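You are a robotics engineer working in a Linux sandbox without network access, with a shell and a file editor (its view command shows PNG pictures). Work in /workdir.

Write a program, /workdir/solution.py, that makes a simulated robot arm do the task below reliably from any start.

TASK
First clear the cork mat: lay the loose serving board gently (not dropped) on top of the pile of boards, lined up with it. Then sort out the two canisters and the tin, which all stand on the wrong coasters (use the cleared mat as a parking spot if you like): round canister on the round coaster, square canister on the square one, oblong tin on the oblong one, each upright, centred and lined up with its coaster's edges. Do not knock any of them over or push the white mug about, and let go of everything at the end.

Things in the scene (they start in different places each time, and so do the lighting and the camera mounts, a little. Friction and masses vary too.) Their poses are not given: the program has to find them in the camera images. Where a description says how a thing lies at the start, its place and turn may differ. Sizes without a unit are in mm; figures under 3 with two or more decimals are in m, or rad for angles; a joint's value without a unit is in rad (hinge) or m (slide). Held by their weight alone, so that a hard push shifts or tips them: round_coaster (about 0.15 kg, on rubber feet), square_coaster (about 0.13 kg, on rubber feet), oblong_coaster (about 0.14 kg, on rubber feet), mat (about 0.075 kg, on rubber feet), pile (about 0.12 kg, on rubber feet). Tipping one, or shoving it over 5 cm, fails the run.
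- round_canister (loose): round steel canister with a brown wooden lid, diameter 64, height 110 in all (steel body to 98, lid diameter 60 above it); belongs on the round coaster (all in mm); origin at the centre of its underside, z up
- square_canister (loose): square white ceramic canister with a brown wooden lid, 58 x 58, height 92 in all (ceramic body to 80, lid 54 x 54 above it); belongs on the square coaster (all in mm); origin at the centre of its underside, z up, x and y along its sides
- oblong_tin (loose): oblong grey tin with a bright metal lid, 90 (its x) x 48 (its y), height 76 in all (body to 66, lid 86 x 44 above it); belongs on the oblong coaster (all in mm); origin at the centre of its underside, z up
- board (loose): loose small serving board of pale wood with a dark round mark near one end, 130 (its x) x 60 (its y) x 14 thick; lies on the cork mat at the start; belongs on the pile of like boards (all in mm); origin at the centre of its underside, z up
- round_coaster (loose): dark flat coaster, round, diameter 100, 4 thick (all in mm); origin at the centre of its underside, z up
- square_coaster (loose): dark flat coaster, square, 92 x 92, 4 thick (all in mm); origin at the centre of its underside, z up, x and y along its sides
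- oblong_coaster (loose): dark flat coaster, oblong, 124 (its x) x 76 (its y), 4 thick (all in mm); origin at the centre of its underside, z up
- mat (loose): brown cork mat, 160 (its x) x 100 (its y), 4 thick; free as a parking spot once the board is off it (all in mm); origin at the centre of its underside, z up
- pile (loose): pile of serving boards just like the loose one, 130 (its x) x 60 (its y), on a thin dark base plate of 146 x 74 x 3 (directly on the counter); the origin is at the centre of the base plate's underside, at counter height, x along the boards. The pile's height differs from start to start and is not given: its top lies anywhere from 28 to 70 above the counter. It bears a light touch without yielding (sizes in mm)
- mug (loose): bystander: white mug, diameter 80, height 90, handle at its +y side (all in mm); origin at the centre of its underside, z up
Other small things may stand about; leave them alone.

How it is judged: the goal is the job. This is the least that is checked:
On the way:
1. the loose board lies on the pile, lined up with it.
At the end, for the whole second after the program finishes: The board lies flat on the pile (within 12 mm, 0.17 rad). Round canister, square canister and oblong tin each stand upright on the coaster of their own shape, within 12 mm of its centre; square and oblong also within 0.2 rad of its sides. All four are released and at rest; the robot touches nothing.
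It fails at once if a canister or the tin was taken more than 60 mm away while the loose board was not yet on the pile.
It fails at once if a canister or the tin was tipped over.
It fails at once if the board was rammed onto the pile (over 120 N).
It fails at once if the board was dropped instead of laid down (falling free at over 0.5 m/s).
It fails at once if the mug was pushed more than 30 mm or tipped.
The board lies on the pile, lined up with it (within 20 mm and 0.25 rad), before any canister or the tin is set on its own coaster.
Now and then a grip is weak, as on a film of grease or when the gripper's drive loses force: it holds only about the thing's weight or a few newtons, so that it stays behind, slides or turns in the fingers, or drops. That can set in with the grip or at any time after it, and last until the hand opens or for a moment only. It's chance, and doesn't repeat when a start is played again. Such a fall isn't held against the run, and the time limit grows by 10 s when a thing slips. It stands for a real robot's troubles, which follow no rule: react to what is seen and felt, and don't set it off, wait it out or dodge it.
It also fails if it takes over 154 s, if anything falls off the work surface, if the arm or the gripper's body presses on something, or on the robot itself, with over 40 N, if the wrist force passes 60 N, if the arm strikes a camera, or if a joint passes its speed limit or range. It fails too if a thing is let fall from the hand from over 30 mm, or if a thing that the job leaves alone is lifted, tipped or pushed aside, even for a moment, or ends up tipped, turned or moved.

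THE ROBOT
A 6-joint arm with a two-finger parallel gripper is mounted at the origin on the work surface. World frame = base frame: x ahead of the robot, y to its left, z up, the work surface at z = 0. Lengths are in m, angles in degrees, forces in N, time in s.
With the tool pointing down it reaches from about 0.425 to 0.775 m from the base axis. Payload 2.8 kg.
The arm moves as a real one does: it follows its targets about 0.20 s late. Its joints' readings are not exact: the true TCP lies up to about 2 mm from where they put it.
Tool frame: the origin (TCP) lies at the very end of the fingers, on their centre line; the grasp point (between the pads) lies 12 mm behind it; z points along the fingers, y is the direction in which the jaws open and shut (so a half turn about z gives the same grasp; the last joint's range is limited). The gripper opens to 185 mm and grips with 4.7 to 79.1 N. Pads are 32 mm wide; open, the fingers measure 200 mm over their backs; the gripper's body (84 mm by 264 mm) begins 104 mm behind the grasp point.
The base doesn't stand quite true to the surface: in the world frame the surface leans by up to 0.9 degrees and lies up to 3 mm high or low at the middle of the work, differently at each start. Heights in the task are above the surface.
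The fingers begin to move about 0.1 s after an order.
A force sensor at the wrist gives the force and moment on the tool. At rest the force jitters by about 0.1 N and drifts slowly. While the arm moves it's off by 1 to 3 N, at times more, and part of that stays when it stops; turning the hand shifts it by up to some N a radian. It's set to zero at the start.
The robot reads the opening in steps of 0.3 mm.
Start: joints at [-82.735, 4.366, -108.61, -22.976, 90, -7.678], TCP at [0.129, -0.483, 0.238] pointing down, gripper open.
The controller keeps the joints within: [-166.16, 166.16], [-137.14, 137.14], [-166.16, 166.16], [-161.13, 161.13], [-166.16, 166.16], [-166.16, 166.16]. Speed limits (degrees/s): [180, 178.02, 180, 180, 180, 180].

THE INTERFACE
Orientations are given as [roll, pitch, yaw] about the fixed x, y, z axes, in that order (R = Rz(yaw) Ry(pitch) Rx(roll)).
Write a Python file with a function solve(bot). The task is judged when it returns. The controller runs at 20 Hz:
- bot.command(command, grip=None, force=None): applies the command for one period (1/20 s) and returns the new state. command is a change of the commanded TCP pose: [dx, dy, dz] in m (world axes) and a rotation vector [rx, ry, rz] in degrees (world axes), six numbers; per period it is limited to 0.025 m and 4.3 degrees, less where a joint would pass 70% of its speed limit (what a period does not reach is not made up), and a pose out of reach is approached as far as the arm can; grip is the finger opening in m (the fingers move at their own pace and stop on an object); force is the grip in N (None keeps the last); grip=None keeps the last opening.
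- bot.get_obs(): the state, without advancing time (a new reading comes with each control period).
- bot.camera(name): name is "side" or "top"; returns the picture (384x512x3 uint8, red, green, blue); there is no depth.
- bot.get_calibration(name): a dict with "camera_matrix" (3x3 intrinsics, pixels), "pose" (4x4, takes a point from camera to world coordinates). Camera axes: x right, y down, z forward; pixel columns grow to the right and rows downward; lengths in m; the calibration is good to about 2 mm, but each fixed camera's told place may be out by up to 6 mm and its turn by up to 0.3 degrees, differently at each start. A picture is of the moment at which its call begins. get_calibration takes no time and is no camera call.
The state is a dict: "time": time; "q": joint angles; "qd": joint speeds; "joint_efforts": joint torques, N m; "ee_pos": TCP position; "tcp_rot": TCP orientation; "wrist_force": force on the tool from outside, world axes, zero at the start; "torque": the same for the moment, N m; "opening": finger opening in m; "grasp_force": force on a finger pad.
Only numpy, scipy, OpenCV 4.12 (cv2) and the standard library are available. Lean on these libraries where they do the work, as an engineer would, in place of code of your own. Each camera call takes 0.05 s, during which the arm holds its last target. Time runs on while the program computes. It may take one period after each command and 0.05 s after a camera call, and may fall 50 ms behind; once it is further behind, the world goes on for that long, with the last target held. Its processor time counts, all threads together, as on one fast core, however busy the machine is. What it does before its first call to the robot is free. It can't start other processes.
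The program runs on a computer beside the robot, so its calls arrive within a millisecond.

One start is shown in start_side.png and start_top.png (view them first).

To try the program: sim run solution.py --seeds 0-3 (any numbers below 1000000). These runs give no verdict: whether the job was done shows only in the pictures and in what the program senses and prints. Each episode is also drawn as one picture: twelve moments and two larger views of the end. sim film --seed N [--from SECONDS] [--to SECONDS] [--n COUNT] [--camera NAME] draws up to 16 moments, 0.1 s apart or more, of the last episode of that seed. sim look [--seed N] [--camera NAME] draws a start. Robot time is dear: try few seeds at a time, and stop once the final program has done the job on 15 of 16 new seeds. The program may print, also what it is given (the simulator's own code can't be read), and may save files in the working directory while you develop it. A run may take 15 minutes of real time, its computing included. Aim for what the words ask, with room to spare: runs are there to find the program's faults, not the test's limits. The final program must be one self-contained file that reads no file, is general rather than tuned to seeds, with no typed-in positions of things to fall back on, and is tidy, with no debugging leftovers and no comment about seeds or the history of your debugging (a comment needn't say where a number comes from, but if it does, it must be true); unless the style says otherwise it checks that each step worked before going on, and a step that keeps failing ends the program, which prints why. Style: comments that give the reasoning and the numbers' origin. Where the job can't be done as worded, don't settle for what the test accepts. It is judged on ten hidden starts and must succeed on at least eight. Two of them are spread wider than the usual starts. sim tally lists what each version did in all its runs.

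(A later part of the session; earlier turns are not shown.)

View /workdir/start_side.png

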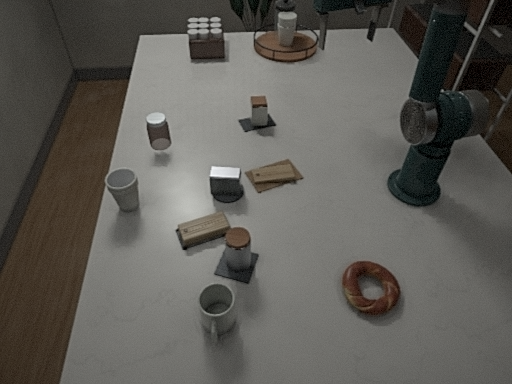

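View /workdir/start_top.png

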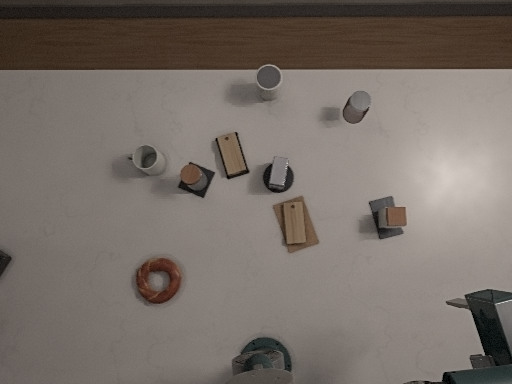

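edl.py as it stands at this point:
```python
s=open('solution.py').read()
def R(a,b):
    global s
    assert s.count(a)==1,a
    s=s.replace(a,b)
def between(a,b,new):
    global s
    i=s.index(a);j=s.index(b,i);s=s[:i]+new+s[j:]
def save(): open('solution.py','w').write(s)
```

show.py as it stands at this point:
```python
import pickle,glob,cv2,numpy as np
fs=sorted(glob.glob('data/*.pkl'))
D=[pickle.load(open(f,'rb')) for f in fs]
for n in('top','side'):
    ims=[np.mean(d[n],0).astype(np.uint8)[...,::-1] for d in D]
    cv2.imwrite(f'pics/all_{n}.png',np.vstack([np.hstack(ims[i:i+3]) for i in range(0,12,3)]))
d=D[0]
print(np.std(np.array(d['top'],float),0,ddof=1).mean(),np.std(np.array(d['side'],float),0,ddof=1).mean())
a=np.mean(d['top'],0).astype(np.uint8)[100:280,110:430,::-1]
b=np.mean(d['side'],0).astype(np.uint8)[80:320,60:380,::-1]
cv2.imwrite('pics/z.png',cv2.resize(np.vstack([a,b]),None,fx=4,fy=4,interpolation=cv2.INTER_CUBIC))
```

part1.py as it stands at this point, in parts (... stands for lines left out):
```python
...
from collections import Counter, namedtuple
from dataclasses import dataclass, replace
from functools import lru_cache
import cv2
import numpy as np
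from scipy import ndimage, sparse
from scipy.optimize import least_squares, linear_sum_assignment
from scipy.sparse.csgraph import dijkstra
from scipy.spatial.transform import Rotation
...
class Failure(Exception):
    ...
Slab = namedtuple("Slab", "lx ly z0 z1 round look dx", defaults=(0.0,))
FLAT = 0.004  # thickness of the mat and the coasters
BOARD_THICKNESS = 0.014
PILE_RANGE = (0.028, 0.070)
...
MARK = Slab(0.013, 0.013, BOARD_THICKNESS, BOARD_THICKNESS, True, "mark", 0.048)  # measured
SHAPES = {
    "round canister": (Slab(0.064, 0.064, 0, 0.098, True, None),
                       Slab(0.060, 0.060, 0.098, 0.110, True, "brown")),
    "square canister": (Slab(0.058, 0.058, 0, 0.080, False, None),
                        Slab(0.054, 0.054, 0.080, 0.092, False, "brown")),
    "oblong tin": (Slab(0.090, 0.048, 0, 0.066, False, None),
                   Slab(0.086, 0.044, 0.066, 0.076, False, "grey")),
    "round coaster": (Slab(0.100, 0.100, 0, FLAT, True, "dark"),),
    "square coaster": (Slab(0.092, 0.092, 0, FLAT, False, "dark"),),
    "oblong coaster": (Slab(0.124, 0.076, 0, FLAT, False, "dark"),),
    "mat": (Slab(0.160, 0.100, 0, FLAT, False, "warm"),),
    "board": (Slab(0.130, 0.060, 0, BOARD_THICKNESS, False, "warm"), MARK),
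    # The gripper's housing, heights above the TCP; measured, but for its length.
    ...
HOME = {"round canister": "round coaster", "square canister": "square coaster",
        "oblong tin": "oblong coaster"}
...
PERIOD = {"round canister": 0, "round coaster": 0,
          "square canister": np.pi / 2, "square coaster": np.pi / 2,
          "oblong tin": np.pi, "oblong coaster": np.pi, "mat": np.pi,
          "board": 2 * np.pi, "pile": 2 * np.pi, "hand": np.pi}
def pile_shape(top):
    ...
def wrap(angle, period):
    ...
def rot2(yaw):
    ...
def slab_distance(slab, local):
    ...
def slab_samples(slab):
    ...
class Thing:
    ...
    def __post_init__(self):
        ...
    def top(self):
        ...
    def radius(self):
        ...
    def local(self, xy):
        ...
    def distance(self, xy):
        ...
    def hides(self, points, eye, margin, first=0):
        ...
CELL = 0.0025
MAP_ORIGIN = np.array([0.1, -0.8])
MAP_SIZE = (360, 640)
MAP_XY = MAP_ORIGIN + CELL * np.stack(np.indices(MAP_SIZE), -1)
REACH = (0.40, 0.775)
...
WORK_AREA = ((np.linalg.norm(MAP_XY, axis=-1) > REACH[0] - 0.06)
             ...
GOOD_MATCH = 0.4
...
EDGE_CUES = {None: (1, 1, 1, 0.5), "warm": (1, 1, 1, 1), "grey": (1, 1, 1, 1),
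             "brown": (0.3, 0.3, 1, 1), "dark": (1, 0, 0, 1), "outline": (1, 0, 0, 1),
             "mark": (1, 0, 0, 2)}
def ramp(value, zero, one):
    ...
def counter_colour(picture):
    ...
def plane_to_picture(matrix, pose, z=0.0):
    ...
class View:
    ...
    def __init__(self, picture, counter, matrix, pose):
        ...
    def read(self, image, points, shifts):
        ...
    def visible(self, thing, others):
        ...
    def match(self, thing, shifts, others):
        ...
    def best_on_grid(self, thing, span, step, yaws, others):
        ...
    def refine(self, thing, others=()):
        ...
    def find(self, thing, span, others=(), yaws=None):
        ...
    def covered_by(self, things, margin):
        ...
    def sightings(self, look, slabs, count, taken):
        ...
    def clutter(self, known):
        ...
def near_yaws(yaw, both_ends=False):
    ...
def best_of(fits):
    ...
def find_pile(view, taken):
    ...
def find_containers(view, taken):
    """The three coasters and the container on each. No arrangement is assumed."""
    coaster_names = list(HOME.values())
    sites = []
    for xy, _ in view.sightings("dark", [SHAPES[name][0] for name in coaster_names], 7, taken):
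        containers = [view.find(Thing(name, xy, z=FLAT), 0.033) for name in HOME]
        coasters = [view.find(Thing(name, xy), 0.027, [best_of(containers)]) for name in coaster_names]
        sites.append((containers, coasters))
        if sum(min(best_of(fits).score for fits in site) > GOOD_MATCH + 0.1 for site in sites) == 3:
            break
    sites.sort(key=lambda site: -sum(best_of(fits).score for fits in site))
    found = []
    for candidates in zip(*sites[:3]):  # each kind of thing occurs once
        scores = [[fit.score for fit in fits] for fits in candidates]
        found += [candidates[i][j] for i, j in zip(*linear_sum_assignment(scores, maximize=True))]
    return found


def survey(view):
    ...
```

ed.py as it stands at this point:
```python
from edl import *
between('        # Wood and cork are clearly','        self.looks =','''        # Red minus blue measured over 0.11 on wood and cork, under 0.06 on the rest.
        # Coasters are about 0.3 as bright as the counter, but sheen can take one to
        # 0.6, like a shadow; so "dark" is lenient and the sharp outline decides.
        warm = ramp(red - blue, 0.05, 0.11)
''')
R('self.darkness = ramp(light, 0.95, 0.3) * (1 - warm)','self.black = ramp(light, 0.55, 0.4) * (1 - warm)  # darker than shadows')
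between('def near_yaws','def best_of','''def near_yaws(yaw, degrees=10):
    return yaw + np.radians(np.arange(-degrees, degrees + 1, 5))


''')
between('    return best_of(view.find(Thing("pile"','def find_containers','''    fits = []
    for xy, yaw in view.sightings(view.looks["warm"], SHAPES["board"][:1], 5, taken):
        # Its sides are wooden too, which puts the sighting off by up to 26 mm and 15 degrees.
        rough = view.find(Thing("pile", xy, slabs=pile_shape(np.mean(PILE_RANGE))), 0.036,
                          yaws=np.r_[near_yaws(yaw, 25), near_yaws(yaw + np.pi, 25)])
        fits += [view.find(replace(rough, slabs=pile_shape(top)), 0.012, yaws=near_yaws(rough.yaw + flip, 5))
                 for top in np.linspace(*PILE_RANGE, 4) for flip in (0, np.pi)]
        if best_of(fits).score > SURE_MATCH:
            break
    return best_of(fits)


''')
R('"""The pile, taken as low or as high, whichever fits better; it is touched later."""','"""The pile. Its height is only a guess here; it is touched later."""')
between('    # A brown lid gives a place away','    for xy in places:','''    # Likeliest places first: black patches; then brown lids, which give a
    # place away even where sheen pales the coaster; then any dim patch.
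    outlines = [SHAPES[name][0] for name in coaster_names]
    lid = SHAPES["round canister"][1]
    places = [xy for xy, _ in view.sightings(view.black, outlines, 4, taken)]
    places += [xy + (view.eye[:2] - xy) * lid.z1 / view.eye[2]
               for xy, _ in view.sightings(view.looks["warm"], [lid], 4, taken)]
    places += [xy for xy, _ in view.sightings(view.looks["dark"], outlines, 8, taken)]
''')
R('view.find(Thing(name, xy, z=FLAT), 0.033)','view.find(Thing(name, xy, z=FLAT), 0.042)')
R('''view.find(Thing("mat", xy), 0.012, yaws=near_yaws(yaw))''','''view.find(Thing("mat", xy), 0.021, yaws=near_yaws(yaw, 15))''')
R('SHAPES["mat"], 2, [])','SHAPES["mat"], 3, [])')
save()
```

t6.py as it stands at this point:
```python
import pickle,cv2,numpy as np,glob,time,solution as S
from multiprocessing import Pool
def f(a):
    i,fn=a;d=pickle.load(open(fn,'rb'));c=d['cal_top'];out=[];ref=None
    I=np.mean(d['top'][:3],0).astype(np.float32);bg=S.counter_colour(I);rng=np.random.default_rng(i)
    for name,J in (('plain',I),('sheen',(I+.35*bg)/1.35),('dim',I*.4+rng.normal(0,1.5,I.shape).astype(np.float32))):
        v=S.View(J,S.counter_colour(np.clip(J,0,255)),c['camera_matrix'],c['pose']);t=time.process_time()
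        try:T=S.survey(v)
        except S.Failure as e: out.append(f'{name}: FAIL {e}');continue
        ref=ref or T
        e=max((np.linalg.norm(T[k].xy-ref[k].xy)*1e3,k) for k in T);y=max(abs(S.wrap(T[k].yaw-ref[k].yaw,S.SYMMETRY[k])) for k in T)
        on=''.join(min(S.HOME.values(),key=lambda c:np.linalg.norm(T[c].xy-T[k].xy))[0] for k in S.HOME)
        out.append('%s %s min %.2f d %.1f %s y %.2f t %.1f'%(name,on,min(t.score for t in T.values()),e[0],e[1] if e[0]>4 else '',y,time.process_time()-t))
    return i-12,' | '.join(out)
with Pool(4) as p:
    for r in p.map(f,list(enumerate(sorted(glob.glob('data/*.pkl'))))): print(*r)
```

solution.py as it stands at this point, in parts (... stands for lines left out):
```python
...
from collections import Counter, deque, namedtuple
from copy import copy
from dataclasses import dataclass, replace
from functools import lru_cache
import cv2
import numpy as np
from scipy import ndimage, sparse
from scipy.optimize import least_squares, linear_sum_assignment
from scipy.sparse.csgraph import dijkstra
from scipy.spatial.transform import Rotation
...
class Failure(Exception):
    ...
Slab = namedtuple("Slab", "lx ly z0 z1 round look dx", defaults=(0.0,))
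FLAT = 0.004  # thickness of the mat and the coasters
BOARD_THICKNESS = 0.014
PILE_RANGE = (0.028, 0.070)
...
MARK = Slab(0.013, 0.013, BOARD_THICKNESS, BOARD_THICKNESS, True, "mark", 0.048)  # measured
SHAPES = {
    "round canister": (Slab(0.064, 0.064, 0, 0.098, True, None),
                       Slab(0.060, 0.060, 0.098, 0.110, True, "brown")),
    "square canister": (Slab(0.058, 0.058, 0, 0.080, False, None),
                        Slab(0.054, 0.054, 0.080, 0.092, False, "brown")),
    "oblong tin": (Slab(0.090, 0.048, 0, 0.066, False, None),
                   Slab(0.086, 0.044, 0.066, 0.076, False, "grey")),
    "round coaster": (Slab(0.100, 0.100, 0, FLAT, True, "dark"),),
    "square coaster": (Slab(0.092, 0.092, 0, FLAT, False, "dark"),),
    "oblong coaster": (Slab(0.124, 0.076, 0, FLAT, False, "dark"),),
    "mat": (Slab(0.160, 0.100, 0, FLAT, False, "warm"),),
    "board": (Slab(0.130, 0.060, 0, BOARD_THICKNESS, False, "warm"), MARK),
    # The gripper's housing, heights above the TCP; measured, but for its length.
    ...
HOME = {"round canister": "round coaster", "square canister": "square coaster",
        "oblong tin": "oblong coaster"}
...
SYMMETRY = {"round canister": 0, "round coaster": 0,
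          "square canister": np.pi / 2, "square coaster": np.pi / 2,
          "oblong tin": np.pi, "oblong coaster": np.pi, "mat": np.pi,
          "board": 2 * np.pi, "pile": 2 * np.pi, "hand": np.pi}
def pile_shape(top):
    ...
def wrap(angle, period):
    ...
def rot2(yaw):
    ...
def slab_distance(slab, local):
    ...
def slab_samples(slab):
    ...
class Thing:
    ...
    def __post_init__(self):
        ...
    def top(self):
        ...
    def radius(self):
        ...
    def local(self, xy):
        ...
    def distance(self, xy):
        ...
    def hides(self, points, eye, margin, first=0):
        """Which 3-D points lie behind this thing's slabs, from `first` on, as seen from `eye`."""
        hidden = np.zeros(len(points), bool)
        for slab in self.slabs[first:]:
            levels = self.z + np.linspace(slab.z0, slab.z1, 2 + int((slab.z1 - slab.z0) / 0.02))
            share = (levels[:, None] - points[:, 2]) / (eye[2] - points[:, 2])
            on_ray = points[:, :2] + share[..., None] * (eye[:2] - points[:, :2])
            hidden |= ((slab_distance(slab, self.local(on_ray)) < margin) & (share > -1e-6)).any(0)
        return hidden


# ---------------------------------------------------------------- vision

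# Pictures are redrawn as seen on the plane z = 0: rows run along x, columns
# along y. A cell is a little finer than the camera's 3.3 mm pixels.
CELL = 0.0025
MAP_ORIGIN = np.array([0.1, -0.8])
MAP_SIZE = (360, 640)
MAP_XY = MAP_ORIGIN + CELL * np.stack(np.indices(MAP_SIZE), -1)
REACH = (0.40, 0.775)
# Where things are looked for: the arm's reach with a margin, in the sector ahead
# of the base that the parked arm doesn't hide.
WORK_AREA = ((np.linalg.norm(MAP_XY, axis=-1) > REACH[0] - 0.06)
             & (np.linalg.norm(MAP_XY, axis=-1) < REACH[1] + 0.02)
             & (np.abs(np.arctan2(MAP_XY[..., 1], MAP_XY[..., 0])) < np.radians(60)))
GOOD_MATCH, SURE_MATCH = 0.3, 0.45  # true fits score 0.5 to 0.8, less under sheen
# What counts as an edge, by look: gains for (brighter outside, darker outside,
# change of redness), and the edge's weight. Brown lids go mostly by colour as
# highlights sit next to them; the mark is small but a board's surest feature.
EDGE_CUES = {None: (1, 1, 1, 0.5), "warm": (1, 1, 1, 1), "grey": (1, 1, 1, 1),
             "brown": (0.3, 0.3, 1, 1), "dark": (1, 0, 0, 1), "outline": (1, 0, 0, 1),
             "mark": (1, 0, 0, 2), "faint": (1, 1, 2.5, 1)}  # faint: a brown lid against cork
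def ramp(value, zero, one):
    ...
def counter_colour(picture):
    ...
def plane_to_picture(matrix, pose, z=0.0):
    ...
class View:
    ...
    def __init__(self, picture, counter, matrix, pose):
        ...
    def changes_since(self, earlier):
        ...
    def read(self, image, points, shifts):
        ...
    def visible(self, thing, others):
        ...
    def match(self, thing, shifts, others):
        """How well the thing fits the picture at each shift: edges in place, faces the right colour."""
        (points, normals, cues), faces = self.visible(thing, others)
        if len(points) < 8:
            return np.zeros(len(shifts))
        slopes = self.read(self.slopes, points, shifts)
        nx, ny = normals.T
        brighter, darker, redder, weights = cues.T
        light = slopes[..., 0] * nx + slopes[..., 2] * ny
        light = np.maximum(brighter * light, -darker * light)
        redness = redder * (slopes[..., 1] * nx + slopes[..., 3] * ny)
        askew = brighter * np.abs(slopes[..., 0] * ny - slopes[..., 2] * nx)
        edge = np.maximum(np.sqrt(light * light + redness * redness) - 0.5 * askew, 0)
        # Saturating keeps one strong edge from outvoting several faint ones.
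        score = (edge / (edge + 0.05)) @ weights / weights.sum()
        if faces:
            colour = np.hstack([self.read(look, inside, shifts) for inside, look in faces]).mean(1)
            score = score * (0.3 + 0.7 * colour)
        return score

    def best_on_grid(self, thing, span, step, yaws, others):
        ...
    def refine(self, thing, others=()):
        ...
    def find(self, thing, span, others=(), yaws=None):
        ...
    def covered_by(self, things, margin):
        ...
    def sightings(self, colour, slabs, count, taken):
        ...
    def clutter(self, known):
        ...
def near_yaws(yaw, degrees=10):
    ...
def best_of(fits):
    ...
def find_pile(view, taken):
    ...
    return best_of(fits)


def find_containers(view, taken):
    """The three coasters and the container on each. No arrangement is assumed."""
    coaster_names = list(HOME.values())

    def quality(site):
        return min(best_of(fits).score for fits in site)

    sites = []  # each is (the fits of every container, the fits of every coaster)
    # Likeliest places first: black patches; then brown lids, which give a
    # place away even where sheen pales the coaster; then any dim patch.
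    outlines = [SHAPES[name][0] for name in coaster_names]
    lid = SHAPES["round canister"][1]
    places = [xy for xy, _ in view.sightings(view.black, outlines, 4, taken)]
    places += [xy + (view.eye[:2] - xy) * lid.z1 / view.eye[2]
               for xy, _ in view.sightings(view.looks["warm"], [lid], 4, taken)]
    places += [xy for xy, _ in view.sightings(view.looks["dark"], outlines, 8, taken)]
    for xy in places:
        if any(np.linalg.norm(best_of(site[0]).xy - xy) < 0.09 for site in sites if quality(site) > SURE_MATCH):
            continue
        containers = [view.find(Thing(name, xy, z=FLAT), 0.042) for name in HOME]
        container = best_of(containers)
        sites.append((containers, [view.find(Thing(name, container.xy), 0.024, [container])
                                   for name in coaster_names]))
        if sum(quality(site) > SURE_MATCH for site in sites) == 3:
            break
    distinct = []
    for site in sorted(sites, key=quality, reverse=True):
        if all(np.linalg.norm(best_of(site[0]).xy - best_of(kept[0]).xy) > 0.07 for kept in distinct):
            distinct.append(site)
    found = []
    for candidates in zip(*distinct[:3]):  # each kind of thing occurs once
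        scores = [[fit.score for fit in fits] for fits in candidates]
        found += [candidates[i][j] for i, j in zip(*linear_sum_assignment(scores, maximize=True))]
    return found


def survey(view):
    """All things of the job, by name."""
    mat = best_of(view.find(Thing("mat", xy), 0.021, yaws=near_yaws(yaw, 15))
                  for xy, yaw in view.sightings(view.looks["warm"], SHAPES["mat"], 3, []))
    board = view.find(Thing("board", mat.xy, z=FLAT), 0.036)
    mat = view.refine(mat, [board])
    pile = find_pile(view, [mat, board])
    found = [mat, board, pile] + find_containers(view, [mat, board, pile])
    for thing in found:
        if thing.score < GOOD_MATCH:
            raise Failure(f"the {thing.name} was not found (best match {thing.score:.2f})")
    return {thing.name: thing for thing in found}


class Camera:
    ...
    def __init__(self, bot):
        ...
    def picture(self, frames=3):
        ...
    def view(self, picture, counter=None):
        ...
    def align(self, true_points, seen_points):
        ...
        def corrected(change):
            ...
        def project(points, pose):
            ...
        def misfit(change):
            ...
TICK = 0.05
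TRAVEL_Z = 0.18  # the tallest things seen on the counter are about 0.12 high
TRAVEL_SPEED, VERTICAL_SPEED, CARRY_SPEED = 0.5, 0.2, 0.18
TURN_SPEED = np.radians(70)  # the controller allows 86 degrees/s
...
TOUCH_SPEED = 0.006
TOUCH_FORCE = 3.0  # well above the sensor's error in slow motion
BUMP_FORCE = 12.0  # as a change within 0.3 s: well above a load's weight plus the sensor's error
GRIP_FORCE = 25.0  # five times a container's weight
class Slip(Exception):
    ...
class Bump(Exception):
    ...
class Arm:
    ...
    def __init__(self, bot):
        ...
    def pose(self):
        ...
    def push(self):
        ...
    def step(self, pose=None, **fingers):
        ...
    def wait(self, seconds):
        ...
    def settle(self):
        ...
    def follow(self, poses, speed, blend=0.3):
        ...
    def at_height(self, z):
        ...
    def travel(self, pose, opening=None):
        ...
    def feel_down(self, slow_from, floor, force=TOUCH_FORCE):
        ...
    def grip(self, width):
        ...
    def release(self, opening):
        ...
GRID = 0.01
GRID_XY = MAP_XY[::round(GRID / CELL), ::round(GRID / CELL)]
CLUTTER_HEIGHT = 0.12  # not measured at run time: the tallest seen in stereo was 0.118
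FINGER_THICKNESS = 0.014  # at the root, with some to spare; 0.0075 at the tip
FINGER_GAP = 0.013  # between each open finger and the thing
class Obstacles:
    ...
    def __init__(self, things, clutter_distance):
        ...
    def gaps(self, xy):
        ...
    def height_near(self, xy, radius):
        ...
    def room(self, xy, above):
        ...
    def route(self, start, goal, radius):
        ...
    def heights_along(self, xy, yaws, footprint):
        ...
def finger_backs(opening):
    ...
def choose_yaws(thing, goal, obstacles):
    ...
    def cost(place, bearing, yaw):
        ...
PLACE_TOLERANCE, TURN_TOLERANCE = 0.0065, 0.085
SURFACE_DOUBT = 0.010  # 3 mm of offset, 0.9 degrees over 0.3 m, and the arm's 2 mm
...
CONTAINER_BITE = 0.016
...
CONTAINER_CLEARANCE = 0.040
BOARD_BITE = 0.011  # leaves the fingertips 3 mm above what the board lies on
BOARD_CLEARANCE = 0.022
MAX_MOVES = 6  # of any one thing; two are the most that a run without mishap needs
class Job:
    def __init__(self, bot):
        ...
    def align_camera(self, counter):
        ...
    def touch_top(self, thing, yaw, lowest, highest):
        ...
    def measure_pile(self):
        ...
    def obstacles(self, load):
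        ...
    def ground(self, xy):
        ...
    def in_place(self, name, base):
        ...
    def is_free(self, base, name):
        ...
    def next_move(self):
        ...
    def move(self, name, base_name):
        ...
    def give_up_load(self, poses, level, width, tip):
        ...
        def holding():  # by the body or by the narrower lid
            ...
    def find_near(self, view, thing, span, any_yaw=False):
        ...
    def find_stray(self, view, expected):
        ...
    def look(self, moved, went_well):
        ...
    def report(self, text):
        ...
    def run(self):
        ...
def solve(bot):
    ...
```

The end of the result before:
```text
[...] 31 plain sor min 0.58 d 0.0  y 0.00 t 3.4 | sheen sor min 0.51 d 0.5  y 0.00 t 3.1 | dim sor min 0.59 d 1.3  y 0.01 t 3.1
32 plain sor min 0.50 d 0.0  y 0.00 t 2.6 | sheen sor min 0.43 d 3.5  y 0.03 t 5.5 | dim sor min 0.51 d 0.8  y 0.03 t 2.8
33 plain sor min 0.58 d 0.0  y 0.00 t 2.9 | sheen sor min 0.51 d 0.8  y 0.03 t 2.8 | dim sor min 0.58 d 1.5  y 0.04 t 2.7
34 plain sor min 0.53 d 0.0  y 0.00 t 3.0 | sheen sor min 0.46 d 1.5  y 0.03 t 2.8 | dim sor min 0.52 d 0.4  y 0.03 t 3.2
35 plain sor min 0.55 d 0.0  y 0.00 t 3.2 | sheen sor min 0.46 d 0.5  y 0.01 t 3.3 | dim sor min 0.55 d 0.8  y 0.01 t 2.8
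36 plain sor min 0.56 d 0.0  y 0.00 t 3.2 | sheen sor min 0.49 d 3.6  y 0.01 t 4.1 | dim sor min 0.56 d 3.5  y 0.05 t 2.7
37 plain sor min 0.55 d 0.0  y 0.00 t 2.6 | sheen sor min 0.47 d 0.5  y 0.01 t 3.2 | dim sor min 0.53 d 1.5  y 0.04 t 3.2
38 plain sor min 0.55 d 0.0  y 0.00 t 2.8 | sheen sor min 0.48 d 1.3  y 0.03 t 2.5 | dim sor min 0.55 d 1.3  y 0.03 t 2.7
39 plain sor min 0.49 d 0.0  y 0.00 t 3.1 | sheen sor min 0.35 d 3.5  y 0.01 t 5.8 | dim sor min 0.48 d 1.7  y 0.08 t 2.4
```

```bash
cd /workdir; cat > t8.py <<'E'
import pickle,cv2,numpy as np,glob,solution as S,vis
src=open('solution.py').read().replace("    distinct = []\n","    distinct = []\n    for a,b in sites: print('  ',best_of(a).xy.round(3),best_of(b).xy.round(3),[round(float(f.score),2) for f in a+b])\n    global SITES;SITES=sites\n");exec(src,S.__dict__)
fs=sorted(glob.glob('data/*.pkl'))[12:];o=[]
for i,sh in ((13,0),(11,.35),(16,.35),(25,.35)):
    d=pickle.load(open(fs[i],'rb'));c=d['cal_top'];I=np.mean(d['top'][:3],0).astype(np.float32);I=(I+sh*S.counter_colour(I))/(1+sh)
    v=S.View(I,S.counter_colour(I),c['camera_matrix'],c['pose']);print(i)
    try:S.survey(v)
    except S.Failure:pass
    o.append(vis.draw(S,v,[S.best_of(x) for s in S.SITES[:4] for x in s],Z=2)[160:620,240:1040])
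cv2.imwrite('pics/z.png',np.vstack([np.hstack(o[i:i+2]) for i in (0,2)]))
E
python3 t8.py
```

View /workdir/pics/z.png

```text
13
   [ 0.415 -0.277] [ 0.415 -0.271] [0.54, 0.46, 0.19, 0.52, 0.81, 0.37]
   [ 0.64  -0.243] [ 0.64  -0.243] [0.07, 0.08, 0.61, 0.65, 0.47, 0.39]
   [0.667 0.009] [0.675 0.013] [0.47, 0.32, 0.29, 0.34, 0.39, 0.69]
11
   [0.36  0.352] [0.365 0.357] [0.07, 0.08, 0.6, 0.69, 0.37, 0.24]
   [ 0.482 -0.07 ] [ 0.485 -0.071] [0.41, 0.48, 0.32, 0.3, 0.32, 0.76]
   [0.56  0.085] [0.583 0.103] [0.47, 0.35, 0.47, 0.04, 0.03, 0.05]
   [0.56  0.085] [0.582 0.103] [0.47, 0.35, 0.47, 0.05, 0.05, 0.05]
   [ 0.724 -0.288] [ 0.725 -0.271] [0.15, 0.12, 0.26, 0.04, 0.05, 0.06]
   [0.529 0.173] [0.557 0.154] [0.0, 0.0, 0.06, 0.0, 0.05, 0.09]
   [0.56  0.085] [0.583 0.103] [0.47, 0.35, 0.47, 0.04, 0.03, 0.05]
   [0.653 0.378] [0.666 0.383] [0.07, 0.07, 0.37, 0.1, 0.06, 0.09]
   [0.376 0.419] [0.377 0.439] [0.03, 0.04, 0.26, 0.03, 0.03, 0.02]
   [ 0.763 -0.321] [ 0.78  -0.343] [0.15, 0.12, 0.27, 0.1, 0.07, 0.18]
   [ 0.553 -0.059] [ 0.529 -0.069] [0.04, 0.07, 0.24, 0.02, 0.03, 0.32]
16
   [0.442 0.22 ] [0.441 0.216] [0.09, 0.09, 0.54, 0.74, 0.34, 0.2]
   [0.406 0.262] [0.402 0.284] [0.03, 0.04, 0.21, 0.02, 0.05, 0.03]
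   [0.382 0.241] [0.377 0.262] [0.04, 0.04, 0.19, 0.05, 0.1, 0.07]
   [ 0.494 -0.353] [ 0.487 -0.352] [0.36, 0.42, 0.26, 0.22, 0.34, 0.56]
   [0.648 0.064] [0.67 0.07] [0.44, 0.35, 0.48, 0.04, 0.04, 0.03]
   [0.249 0.3  ] [0.269 0.329] [0.21, 0.22, 0.25, 0.09, 0.08, 0.1]
   [0.244 0.299] [0.26  0.326] [0.21, 0.19, 0.25, 0.11, 0.09, 0.09]
   [0.648 0.063] [0.67  0.082] [0.44, 0.35, 0.48, 0.02, 0.02, 0.03]
   [ 0.494 -0.353] [ 0.487 -0.352] [0.36, 0.42, 0.26, 0.22, 0.34, 0.56]
   [0.628 0.43 ] [0.654 0.456] [0.05, 0.05, 0.27, 0.03, 0.04, 0.01]
   [ 0.724 -0.264] [ 0.747 -0.292] [0.11, 0.08, 0.28, 0.11, 0.12, 0.14]
   [0.406 0.262] [0.402 0.284] [0.03, 0.04, 0.21, 0.02, 0.05, 0.03]
   [0.243 0.299] [0.216 0.322] [0.23, 0.22, 0.26, 0.11, 0.12, 0.09]
   [ 0.442 -0.309] [ 0.472 -0.328] [0.05, 0.07, 0.31, 0.01, 0.03, 0.04]
25
   [0.676 0.17 ] [0.679 0.169] [0.09, 0.1, 0.61, 0.71, 0.36, 0.16]
   [ 0.57  -0.294] [ 0.567 -0.296] [0.34, 0.42, 0.3, 0.32, 0.39, 0.67]
   [0.506 0.154] [0.532 0.167] [0.45, 0.32, 0.47, 0.07, 0.07, 0.05]
   [0.506 0.154] [0.532 0.167] [0.45, 0.31, 0.47, 0.07, 0.07, 0.05]
   [ 0.57  -0.294] [ 0.567 -0.296] [0.34, 0.42, 0.3, 0.32, 0.39, 0.67]
   [0.225 0.306] [0.217 0.331] [0.24, 0.24, 0.26, 0.08, 0.09, 0.09]
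   [0.244 0.301] [0.258 0.324] [0.21, 0.22, 0.26, 0.1, 0.08, 0.08]
   [0.506 0.154] [0.532 0.167] [0.45, 0.31, 0.47, 0.07, 0.07, 0.05]
   [ 0.57  -0.294] [ 0.567 -0.296] [0.34, 0.42, 0.3, 0.32, 0.39, 0.67]
   [0.668 0.354] [0.676 0.36 ] [0.06, 0.06, 0.35, 0.06, 0.07, 0.01]
   [0.258 0.323] [0.257 0.344] [0.24, 0.24, 0.26, 0.1, 0.08, 0.11]
   [ 0.523 -0.307] [ 0.552 -0.3  ] [0.09, 0.11, 0.29, 0.02, 0.07, 0.03]
   [0.692 0.058] [0.7   0.086] [0.07, 0.09, 0.36, 0.07, 0.09, 0.18]
```

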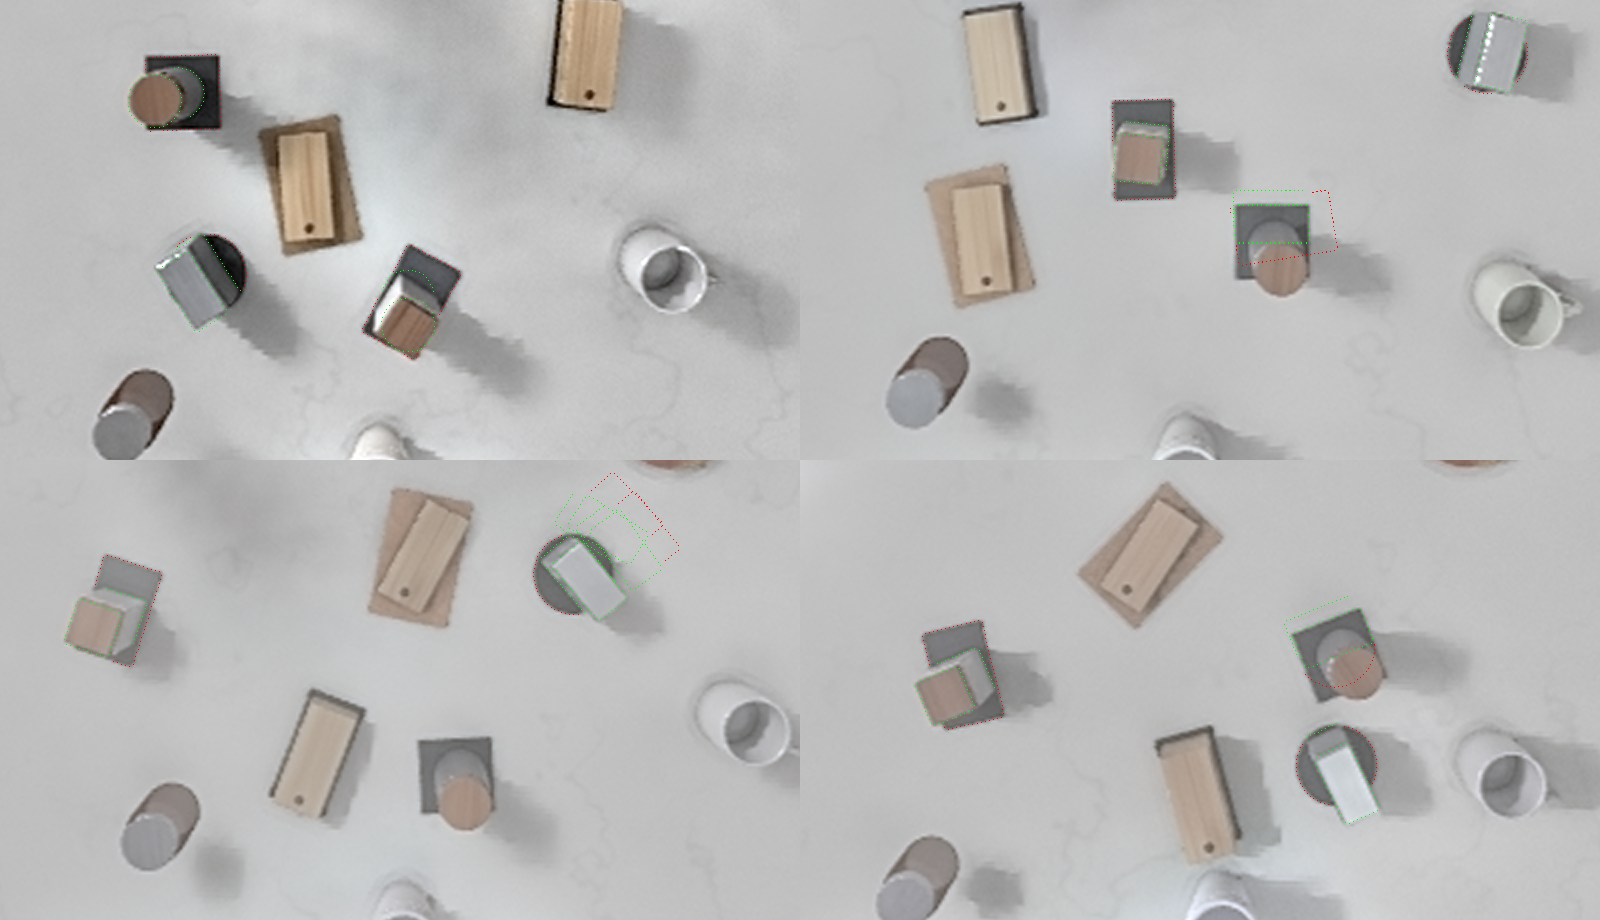

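```bash
cd /workdir; cat > ed.py <<'E'
from edl import *
R('''        askew = brighter * np.abs(slopes[..., 0] * ny - slopes[..., 2] * nx)
''','''        askew = np.hypot(brighter * (slopes[..., 0] * ny - slopes[..., 2] * nx),
                         redder * (slopes[..., 1] * ny - slopes[..., 3] * nx))  # edges that cross ours
''')
R('np.sqrt(light * light + redness * redness)','np.hypot(light, redness)')
between('        containers = [view.find(Thing(name, xy, z=FLAT)','        if sum(quality','''        # Judge container and coaster as a pair: alone, the tin's outline may fit a
        # pale coaster. Then fit every container again, centred on that coaster.
        pairs = [(rough, best_of(coasters_under(rough)))
                 for rough in (view.find(Thing(name, xy, z=FLAT), 0.042) for name in HOME)]
        _, coaster = max(pairs, key=lambda pair: pair[0].score + pair[1].score)
        containers = [view.find(Thing(name, coaster.xy, z=FLAT), 0.021) for name in HOME]
        sites.append((containers, coasters_under(best_of(containers))))
''')
R('''    def quality(site):
''','''    def coasters_under(container):
        return [view.find(Thing(name, container.xy), 0.021, [container]) for name in coaster_names]

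    def quality(site):
''')
R('''        if any(np.linalg.norm(best_of(site[0]).xy - xy) < 0.09 for site in sites if quality(site) > SURE_MATCH):''','''        if any(np.linalg.norm(best_of(site[0]).xy - xy) < 0.08 for site in sites if quality(site) > GOOD_MATCH + 0.1):''')
R("GOOD_MATCH + 0.1","SURE_MATCH")
R('SURE_MATCH = 0.3, 0.45','SURE_MATCH = 0.3, 0.42')
save()
E
python3 ed.py; python3 - <<'E'
s=open('/workdir/t6.py').read()
s=s.replace("def f(a):","""import itertools
_l=S.linear_sum_assignment;M=[]
def lsa(sc,maximize):
    a=sorted(sum(sc[i][j] for i,j in enumerate(p)) for p in itertools.permutations(range(3)));M.append(a[-1]-a[-2]);return _l(sc,maximize=True)
S.linear_sum_assignment=lsa
def f(a):""").replace("out.append('%s %s min","out.append('m%.2f '%min(M[-2:])+'%s %s min")
open('/workdir/t6.py','w').write(s)
E
OPENBLAS_NUM_THREADS=1 python3 t6.py
```

```text
multiprocessing.pool.RemoteTraceback: 
"""
Traceback (most recent call last):
  File "/workdir/t6.py", line 13, in f
    try:T=S.survey(v)
          ~~~~~~~~^^^
  File "/workdir/solution.py", line 433, in survey
    found = [mat, board, pile] + find_containers(view, [mat, board, pile])
                                 ~~~~~~~~~~~~~~~^^^^^^^^^^^^^^^^^^^^^^^^^^
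  File "/workdir/solution.py", line 422, in find_containers
    found += [candidates[i][j] for i, j in zip(*linear_sum_assignment(scores, maximize=True))]
                                                ~~~~~~~~~~~~~~~~~~~~~^^^^^^^^^^^^^^^^^^^^^^^
  File "/workdir/t6.py", line 6, in lsa
    a=sorted(sum(sc[i][j] for i,j in enumerate(p)) for p in itertools.permutations(range(3)));M.append(a[-1]-a[-2]);return _l(sc,maximize=True)
  File "/workdir/t6.py", line 6, in <genexpr>
    a=sorted(sum(sc[i][j] for i,j in enumerate(p)) for p in itertools.permutations(range(3)));M.append(a[-1]-a[-2]);return _l(sc,maximize=True)
             ~~~^^^^^^^^^^^^^^^^^^^^^^^^^^^^^^^^^^
  File "/workdir/t6.py", line 6, in <genexpr>
    a=sorted(sum(sc[i][j] for i,j in enumerate(p)) for p in itertools.permutations(range(3)));M.append(a[-1]-a[-2]);return _l(sc,maximize=True)
                 ~~^^^
IndexError: list index out of range
"""

The above exception was the direct cause of the following exception:

Traceback (most recent call last):
  File "/workdir/t6.py", line 21, in <module>
    for r in p.map(f,list(enumerate(sorted(glob.glob('data/*.pkl'))))): print(*r)
             ~~~~~^^^^^^^^^^^^^^^^^^^^^^^^^^^^^^^^^^^^^^^^^^^^^^^^^^^^
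IndexError: list index out of range
```

```bash
cd /workdir; cat > ed.py <<'E'
from edl import *
between('def find_containers','def survey','''def coasters_under(view, container):
    return [view.find(Thing(name, container.xy), 0.021, [container]) for name in HOME.values()]


class Site:
    """A place that may hold a coaster with a container on it, and how well each kind fits there."""

    def __init__(self, view, xy):
        # Judge container and coaster as a pair: alone, the tin's outline may fit a
        # pale coaster. Then fit every container again, centred on that coaster.
        pairs = [(rough, best_of(coasters_under(view, rough)))
                 for rough in (view.find(Thing(name, xy, z=FLAT), 0.042) for name in HOME)]
        self.xy = max(pairs, key=lambda pair: pair[0].score + pair[1].score)[1].xy
        self.containers = [view.find(Thing(name, self.xy, z=FLAT), 0.021) for name in HOME]
        self.coasters = coasters_under(view, best_of(self.containers))
        self.score = min(best_of(self.containers).score, best_of(self.coasters).score)

    def is_at(self, xy):
        return np.linalg.norm(self.xy - xy) < 0.07  # no two coasters fit this close together


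def find_containers(view, taken):
    """The three coasters and the container on each. No arrangement is assumed."""
    # Likeliest places first: black patches; then brown lids, which give a
    # place away even where sheen pales the coaster; then any dim patch.
    outlines = [SHAPES[name][0] for name in HOME.values()]
    lid = SHAPES["round canister"][1]
    places = [xy for xy, _ in view.sightings(view.black, outlines, 4, taken)]
    places += [xy + (view.eye[:2] - xy) * lid.z1 / view.eye[2]
               for xy, _ in view.sightings(view.looks["warm"], [lid], 4, taken)]
    places += [xy for xy, _ in view.sightings(view.looks["dark"], outlines, 8, taken)]
    sites = []  # the best so far come first
    for xy in places:
        if any(site.is_at(xy) and site.score > SURE_MATCH for site in sites):
            continue
        new = Site(view, xy)
        rivals = [site for site in sites if site.is_at(new.xy)]
        sites = [site for site in sites if site not in rivals] + [best_of([new, *rivals])]
        sites.sort(key=lambda site: -site.score)
        if len(sites) >= 3 and sites[2].score > SURE_MATCH:
            break
    if len(sites) < 3:
        raise Failure("fewer than three coasters were found")
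    found = []
    for fits in ([site.containers for site in sites[:3]], [site.coasters for site in sites[:3]]):
        scores = [[fit.score for fit in row] for row in fits]  # each kind occurs exactly once
        found += [fits[i][j] for i, j in zip(*linear_sum_assignment(scores, maximize=True))]
    return found


''')
save()
E
python3 ed.py; OPENBLAS_NUM_THREADS=1 python3 t6.py
```

```text
-12 m0.21 plain sor min 0.51 d 0.0  y 0.00 t 4.3 | m0.23 sheen sor min 0.44 d 2.9  y 0.01 t 3.5 | m0.22 dim sor min 0.51 d 0.6  y 0.00 t 3.4
-11 m0.20 plain sor min 0.54 d 0.0  y 0.00 t 3.3 | m0.22 sheen sor min 0.47 d 0.6  y 0.01 t 4.1 | m0.15 dim sor min 0.52 d 1.5  y 0.01 t 3.5
-10 m0.21 plain sor min 0.56 d 0.0  y 0.00 t 4.2 | m0.22 sheen sor min 0.48 d 0.6  y 0.00 t 3.5 | m0.18 dim sor min 0.53 d 1.3  y 0.03 t 4.6
-9 m0.23 plain sor min 0.52 d 0.0  y 0.00 t 3.6 | m0.23 sheen sor min 0.45 d 1.8  y 0.03 t 4.0 | m0.14 dim sor min 0.47 d 2.0  y 0.02 t 3.6
-8 m0.24 plain sor min 0.58 d 0.0  y 0.00 t 3.6 | m0.25 sheen sor min 0.50 d 0.3  y 0.00 t 4.0 | m0.20 dim sor min 0.56 d 1.5  y 0.01 t 3.8
-7 m0.20 plain sor min 0.54 d 0.0  y 0.00 t 3.5 | m0.22 sheen sor min 0.46 d 0.6  y 0.01 t 3.9 | m0.17 dim sor min 0.52 d 1.6  y 0.05 t 3.6
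-6 m0.19 plain sor min 0.51 d 0.0  y 0.00 t 3.4 | m0.19 sheen sor min 0.44 d 0.6  y 0.01 t 3.6 | m0.15 dim sor min 0.49 d 3.1  y 0.07 t 3.8
-5 m0.23 plain sor min 0.54 d 0.0  y 0.00 t 3.7 | m0.24 sheen sor min 0.47 d 2.1  y 0.03 t 3.6 | m0.19 dim sor min 0.51 d 0.7  y 0.01 t 3.7
-4 m0.18 plain sor min 0.52 d 0.0  y 0.00 t 3.6 | m0.21 sheen sor min 0.44 d 0.5  y 0.00 t 4.0 | m0.21 dim sor min 0.51 d 0.8  y 0.01 t 3.6
-3 m0.18 plain sor min 0.57 d 0.0  y 0.00 t 3.6 | m0.20 sheen sor min 0.51 d 0.9  y 0.01 t 3.6 | m0.16 dim sor min 0.56 d 4.9 oblong tin y 0.01 t 3.6
-2 m0.20 plain sor min 0.52 d 0.0  y 0.00 t 4.0 | m0.20 sheen sor min 0.46 d 0.7  y 0.01 t 4.2 | m0.15 dim sor min 0.51 d 1.0  y 0.04 t 4.0
-1 m0.22 plain sor min 0.57 d 0.0  y 0.00 t 3.5 | m0.25 sheen sor min 0.50 d 1.0  y 0.01 t 3.3 | m0.20 dim sor min 0.56 d 0.6  y 0.03 t 3.4
0 m0.19 plain sor min 0.50 d 0.0  y 0.00 t 4.1 | m0.20 sheen sor min 0.43 d 4.4 oblong tin y 0.01 t 4.5 | m0.15 dim sor min 0.49 d 1.0  y 0.01 t 3.9
1 m0.20 plain sor min 0.53 d 0.0  y 0.00 t 3.7 | m0.22 sheen sor min 0.47 d 1.1  y 0.01 t 4.7 | m0.19 dim sor min 0.52 d 0.6  y 0.03 t 4.0
2 m0.20 plain sor min 0.50 d 0.0  y 0.00 t 4.7 | m0.20 sheen sor min 0.40 d 0.7  y 0.01 t 10.3 | m0.13 dim sor min 0.45 d 3.5  y 0.01 t 3.9
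3 m0.15 plain sor min 0.50 d 0.0  y 0.00 t 3.5 | m0.16 sheen sor min 0.43 d 2.3  y 0.00 t 4.0 | m0.16 dim sor min 0.50 d 6.5 square canister y 0.07 t 3.5
4 m0.19 plain sor min 0.54 d 0.0  y 0.00 t 4.5 | m0.21 sheen sor min 0.47 d 0.3  y 0.01 t 5.3 | m0.15 dim sor min 0.53 d 1.1  y 0.01 t 4.7
5 m0.20 plain sor min 0.58 d 0.0  y 0.00 t 3.5 | m0.20 sheen sor min 0.51 d 0.5  y 0.01 t 3.6 | m0.18 dim sor min 0.57 d 0.7  y 0.01 t 3.8
6 m0.23 plain sor min 0.55 d 0.0  y 0.00 t 3.6 | m0.24 sheen sor min 0.48 d 0.6  y 0.01 t 3.7 | m0.19 dim sor min 0.54 d 1.3  y 0.01 t 4.1
7 m0.17 plain sor min 0.55 d 0.0  y 0.00 t 5.0 | m0.18 sheen sor min 0.47 d 0.8  y 0.01 t 6.1 | m0.13 dim sor min 0.53 d 0.9  y 0.01 t 4.4
8 m0.23 plain sor min 0.56 d 0.0  y 0.00 t 3.4 | m0.24 sheen sor min 0.49 d 1.8  y 0.02 t 4.9 | m0.21 dim sor min 0.54 d 1.8  y 0.02 t 3.9
9 m0.17 plain sor min 0.49 d 0.0  y 0.00 t 3.6 | m0.19 sheen sor min 0.41 d 0.5  y 0.01 t 10.0 | m0.17 dim sor min 0.46 d 0.9  y 0.03 t 3.6
10 m0.20 plain sor min 0.57 d 0.0  y 0.00 t 4.4 | m0.22 sheen sor min 0.50 d 0.5  y 0.02 t 5.1 | m0.18 dim sor min 0.56 d 1.0  y 0.03 t 5.5
11 m0.21 plain sor min 0.54 d 0.0  y 0.00 t 4.1 | m0.22 sheen sor min 0.47 d 0.3  y 0.01 t 5.4 | m0.19 dim sor min 0.51 d 1.0  y 0.05 t 4.7
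12 m0.20 plain sor min 0.55 d 0.0  y 0.00 t 3.6 | m0.21 sheen sor min 0.48 d 0.8  y 0.01 t 3.6 | m0.17 dim sor min 0.53 d 4.0  y 0.03 t 3.6
13 m0.19 plain sor min 0.54 d 0.0  y 0.00 t 3.5 | m0.21 sheen sor min 0.47 d 0.4  y 0.01 t 4.9 | m0.12 dim sor min 0.52 d 1.2  y 0.03 t 3.9
14 m0.14 plain sor min 0.49 d 0.0  y 0.00 t 3.8 | m0.16 sheen sor min 0.42 d 0.2  y 0.00 t 3.8 | m0.13 dim sor min 0.47 d 1.2  y 0.01 t 4.2
15 m0.20 plain sor min 0.54 d 0.0  y 0.00 t 4.1 | m0.22 sheen sor min 0.47 d 0.6  y 0.00 t 4.8 | m0.22 dim sor min 0.54 d 1.8  y 0.03 t 4.1
16 m0.19 plain sor min 0.49 d 0.0  y 0.00 t 5.0 | m0.19 sheen sor min 0.41 d 0.5  y 0.00 t 10.5 | m0.19 dim sor min 0.46 d 0.9  y 0.03 t 5.4
17 m0.19 plain sor min 0.56 d 0.0  y 0.00 t 5.4 | m0.21 sheen sor min 0.49 d 1.0  y 0.01 t 5.3 | m0.15 dim sor min 0.55 d 1.5  y 0.01 t 5.4
18 m0.14 plain sor min 0.55 d 0.0  y 0.00 t 4.7 | m0.16 sheen sor min 0.48 d 0.8  y 0.01 t 3.9 | m0.10 dim sor min 0.53 d 1.0  y 0.01 t 3.9
19 m0.17 plain sor min 0.51 d 0.0  y 0.00 t 3.9 | m0.18 sheen sor min 0.44 d 2.0  y 0.01 t 4.0 | m0.17 dim sor min 0.51 d 2.0  y 0.03 t 3.9
20 m0.20 plain sor min 0.52 d 0.0  y 0.00 t 4.1 | m0.21 sheen sor min 0.45 d 1.0  y 0.05 t 5.3 | m0.18 dim sor min 0.51 d 1.3  y 0.02 t 4.0
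21 m0.19 plain sor min 0.57 d 0.0  y 0.00 t 4.3 | m0.22 sheen sor min 0.50 d 2.7  y 0.03 t 4.2 | m0.18 dim sor min 0.56 d 1.7  y 0.01 t 4.2
22 m0.14 plain sor min 0.49 d 0.0  y 0.00 t 4.3 | m0.15 sheen sor min 0.41 d 0.7  y 0.01 t 11.0 | m0.10 dim sor min 0.49 d 1.1  y 0.01 t 4.5
23 m0.23 plain sor min 0.50 d 0.0  y 0.00 t 6.3 | m0.23 sheen sor min 0.43 d 0.8  y 0.01 t 7.9 | m0.24 dim sor min 0.51 d 1.0  y 0.04 t 5.6
24 m0.19 plain sor min 0.53 d 0.0  y 0.00 t 3.9 | m0.22 sheen sor min 0.47 d 0.6  y 0.01 t 4.7 | m0.17 dim sor min 0.53 d 1.0  y 0.01 t 4.4
25 m0.24 plain sor min 0.51 d 0.0  y 0.00 t 4.2 | m0.24 sheen sor min 0.41 d 0.3  y 0.01 t 11.9 | m0.13 dim sor min 0.47 d 0.9  y 0.01 t 4.2
26 m0.26 plain sor min 0.53 d 0.0  y 0.00 t 4.1 | m0.26 sheen sor min 0.45 d 0.6  y 0.00 t 3.8 | m0.21 dim sor min 0.50 d 1.0  y 0.04 t 4.5
27 m0.21 plain sor min 0.56 d 0.0  y 0.00 t 4.8 | m0.22 sheen sor min 0.48 d 0.4  y 0.00 t 5.2 | m0.19 dim sor min 0.55 d 1.7  y 0.04 t 4.1
28 m0.15 plain sor min 0.53 d 0.0  y 0.00 t 5.2 | m0.16 sheen sor min 0.46 d 2.0  y 0.03 t 4.5 | m0.12 dim sor min 0.52 d 2.3  y 0.07 t 6.0
29 m0.19 plain sor min 0.58 d 0.0  y 0.00 t 5.8 | m0.22 sheen sor min 0.51 d 1.0  y 0.01 t 4.9 | m0.14 dim sor min 0.57 d 1.0  y 0.01 t 4.5
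30 m0.18 plain sor min 0.55 d 0.0  y 0.00 t 4.1 | m0.20 sheen sor min 0.48 d 2.7  y 0.02 t 4.2 | m0.16 dim sor min 0.53 d 2.0  y 0.05 t 4.2
31 m0.17 plain sor min 0.58 d 0.0  y 0.00 t 4.0 | m0.19 sheen sor min 0.51 d 0.3  y 0.00 t 5.5 | m0.19 dim sor min 0.58 d 1.5  y 0.04 t 4.9
32 m0.16 plain sor min 0.50 d 0.0  y 0.00 t 4.0 | m0.18 sheen sor min 0.43 d 3.2  y 0.03 t 4.2 | m0.11 dim sor min 0.48 d 1.3  y 0.05 t 3.8
33 m0.16 plain sor min 0.57 d 0.0  y 0.00 t 3.9 | m0.18 sheen sor min 0.51 d 0.5  y 0.00 t 4.3 | m0.13 dim sor min 0.56 d 1.0  y 0.03 t 3.9
34 m0.18 plain sor min 0.52 d 0.0  y 0.00 t 4.0 | m0.19 sheen sor min 0.45 d 1.5  y 0.03 t 5.3 | m0.17 dim sor min 0.49 d 0.6  y 0.03 t 4.0
35 m0.22 plain sor min 0.53 d 0.0  y 0.00 t 4.6 | m0.24 sheen sor min 0.45 d 0.4  y 0.00 t 6.2 | m0.18 dim sor min 0.53 d 0.5  y 0.03 t 4.6
36 m0.18 plain sor min 0.55 d 0.0  y 0.00 t 5.2 | m0.19 sheen sor min 0.48 d 3.6  y 0.01 t 8.0 | m0.16 dim sor min 0.54 d 3.5  y 0.05 t 6.2
37 m0.20 plain sor min 0.54 d 0.0  y 0.00 t 3.9 | m0.21 sheen sor min 0.47 d 0.4  y 0.00 t 3.9 | m0.16 dim sor min 0.51 d 0.9  y 0.07 t 4.1
38 m0.20 plain sor min 0.55 d 0.0  y 0.00 t 5.1 | m0.22 sheen sor min 0.48 d 1.3  y 0.03 t 5.1 | m0.19 dim sor min 0.53 d 1.1  y 0.03 t 5.6
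39 m0.20 plain sor min 0.48 d 0.0  y 0.00 t 5.9 | m0.23 sheen sor min 0.39 d 0.4  y 0.01 t 13.2 | m0.16 dim sor min 0.45 d 1.8  y 0.08 t 5.1
```

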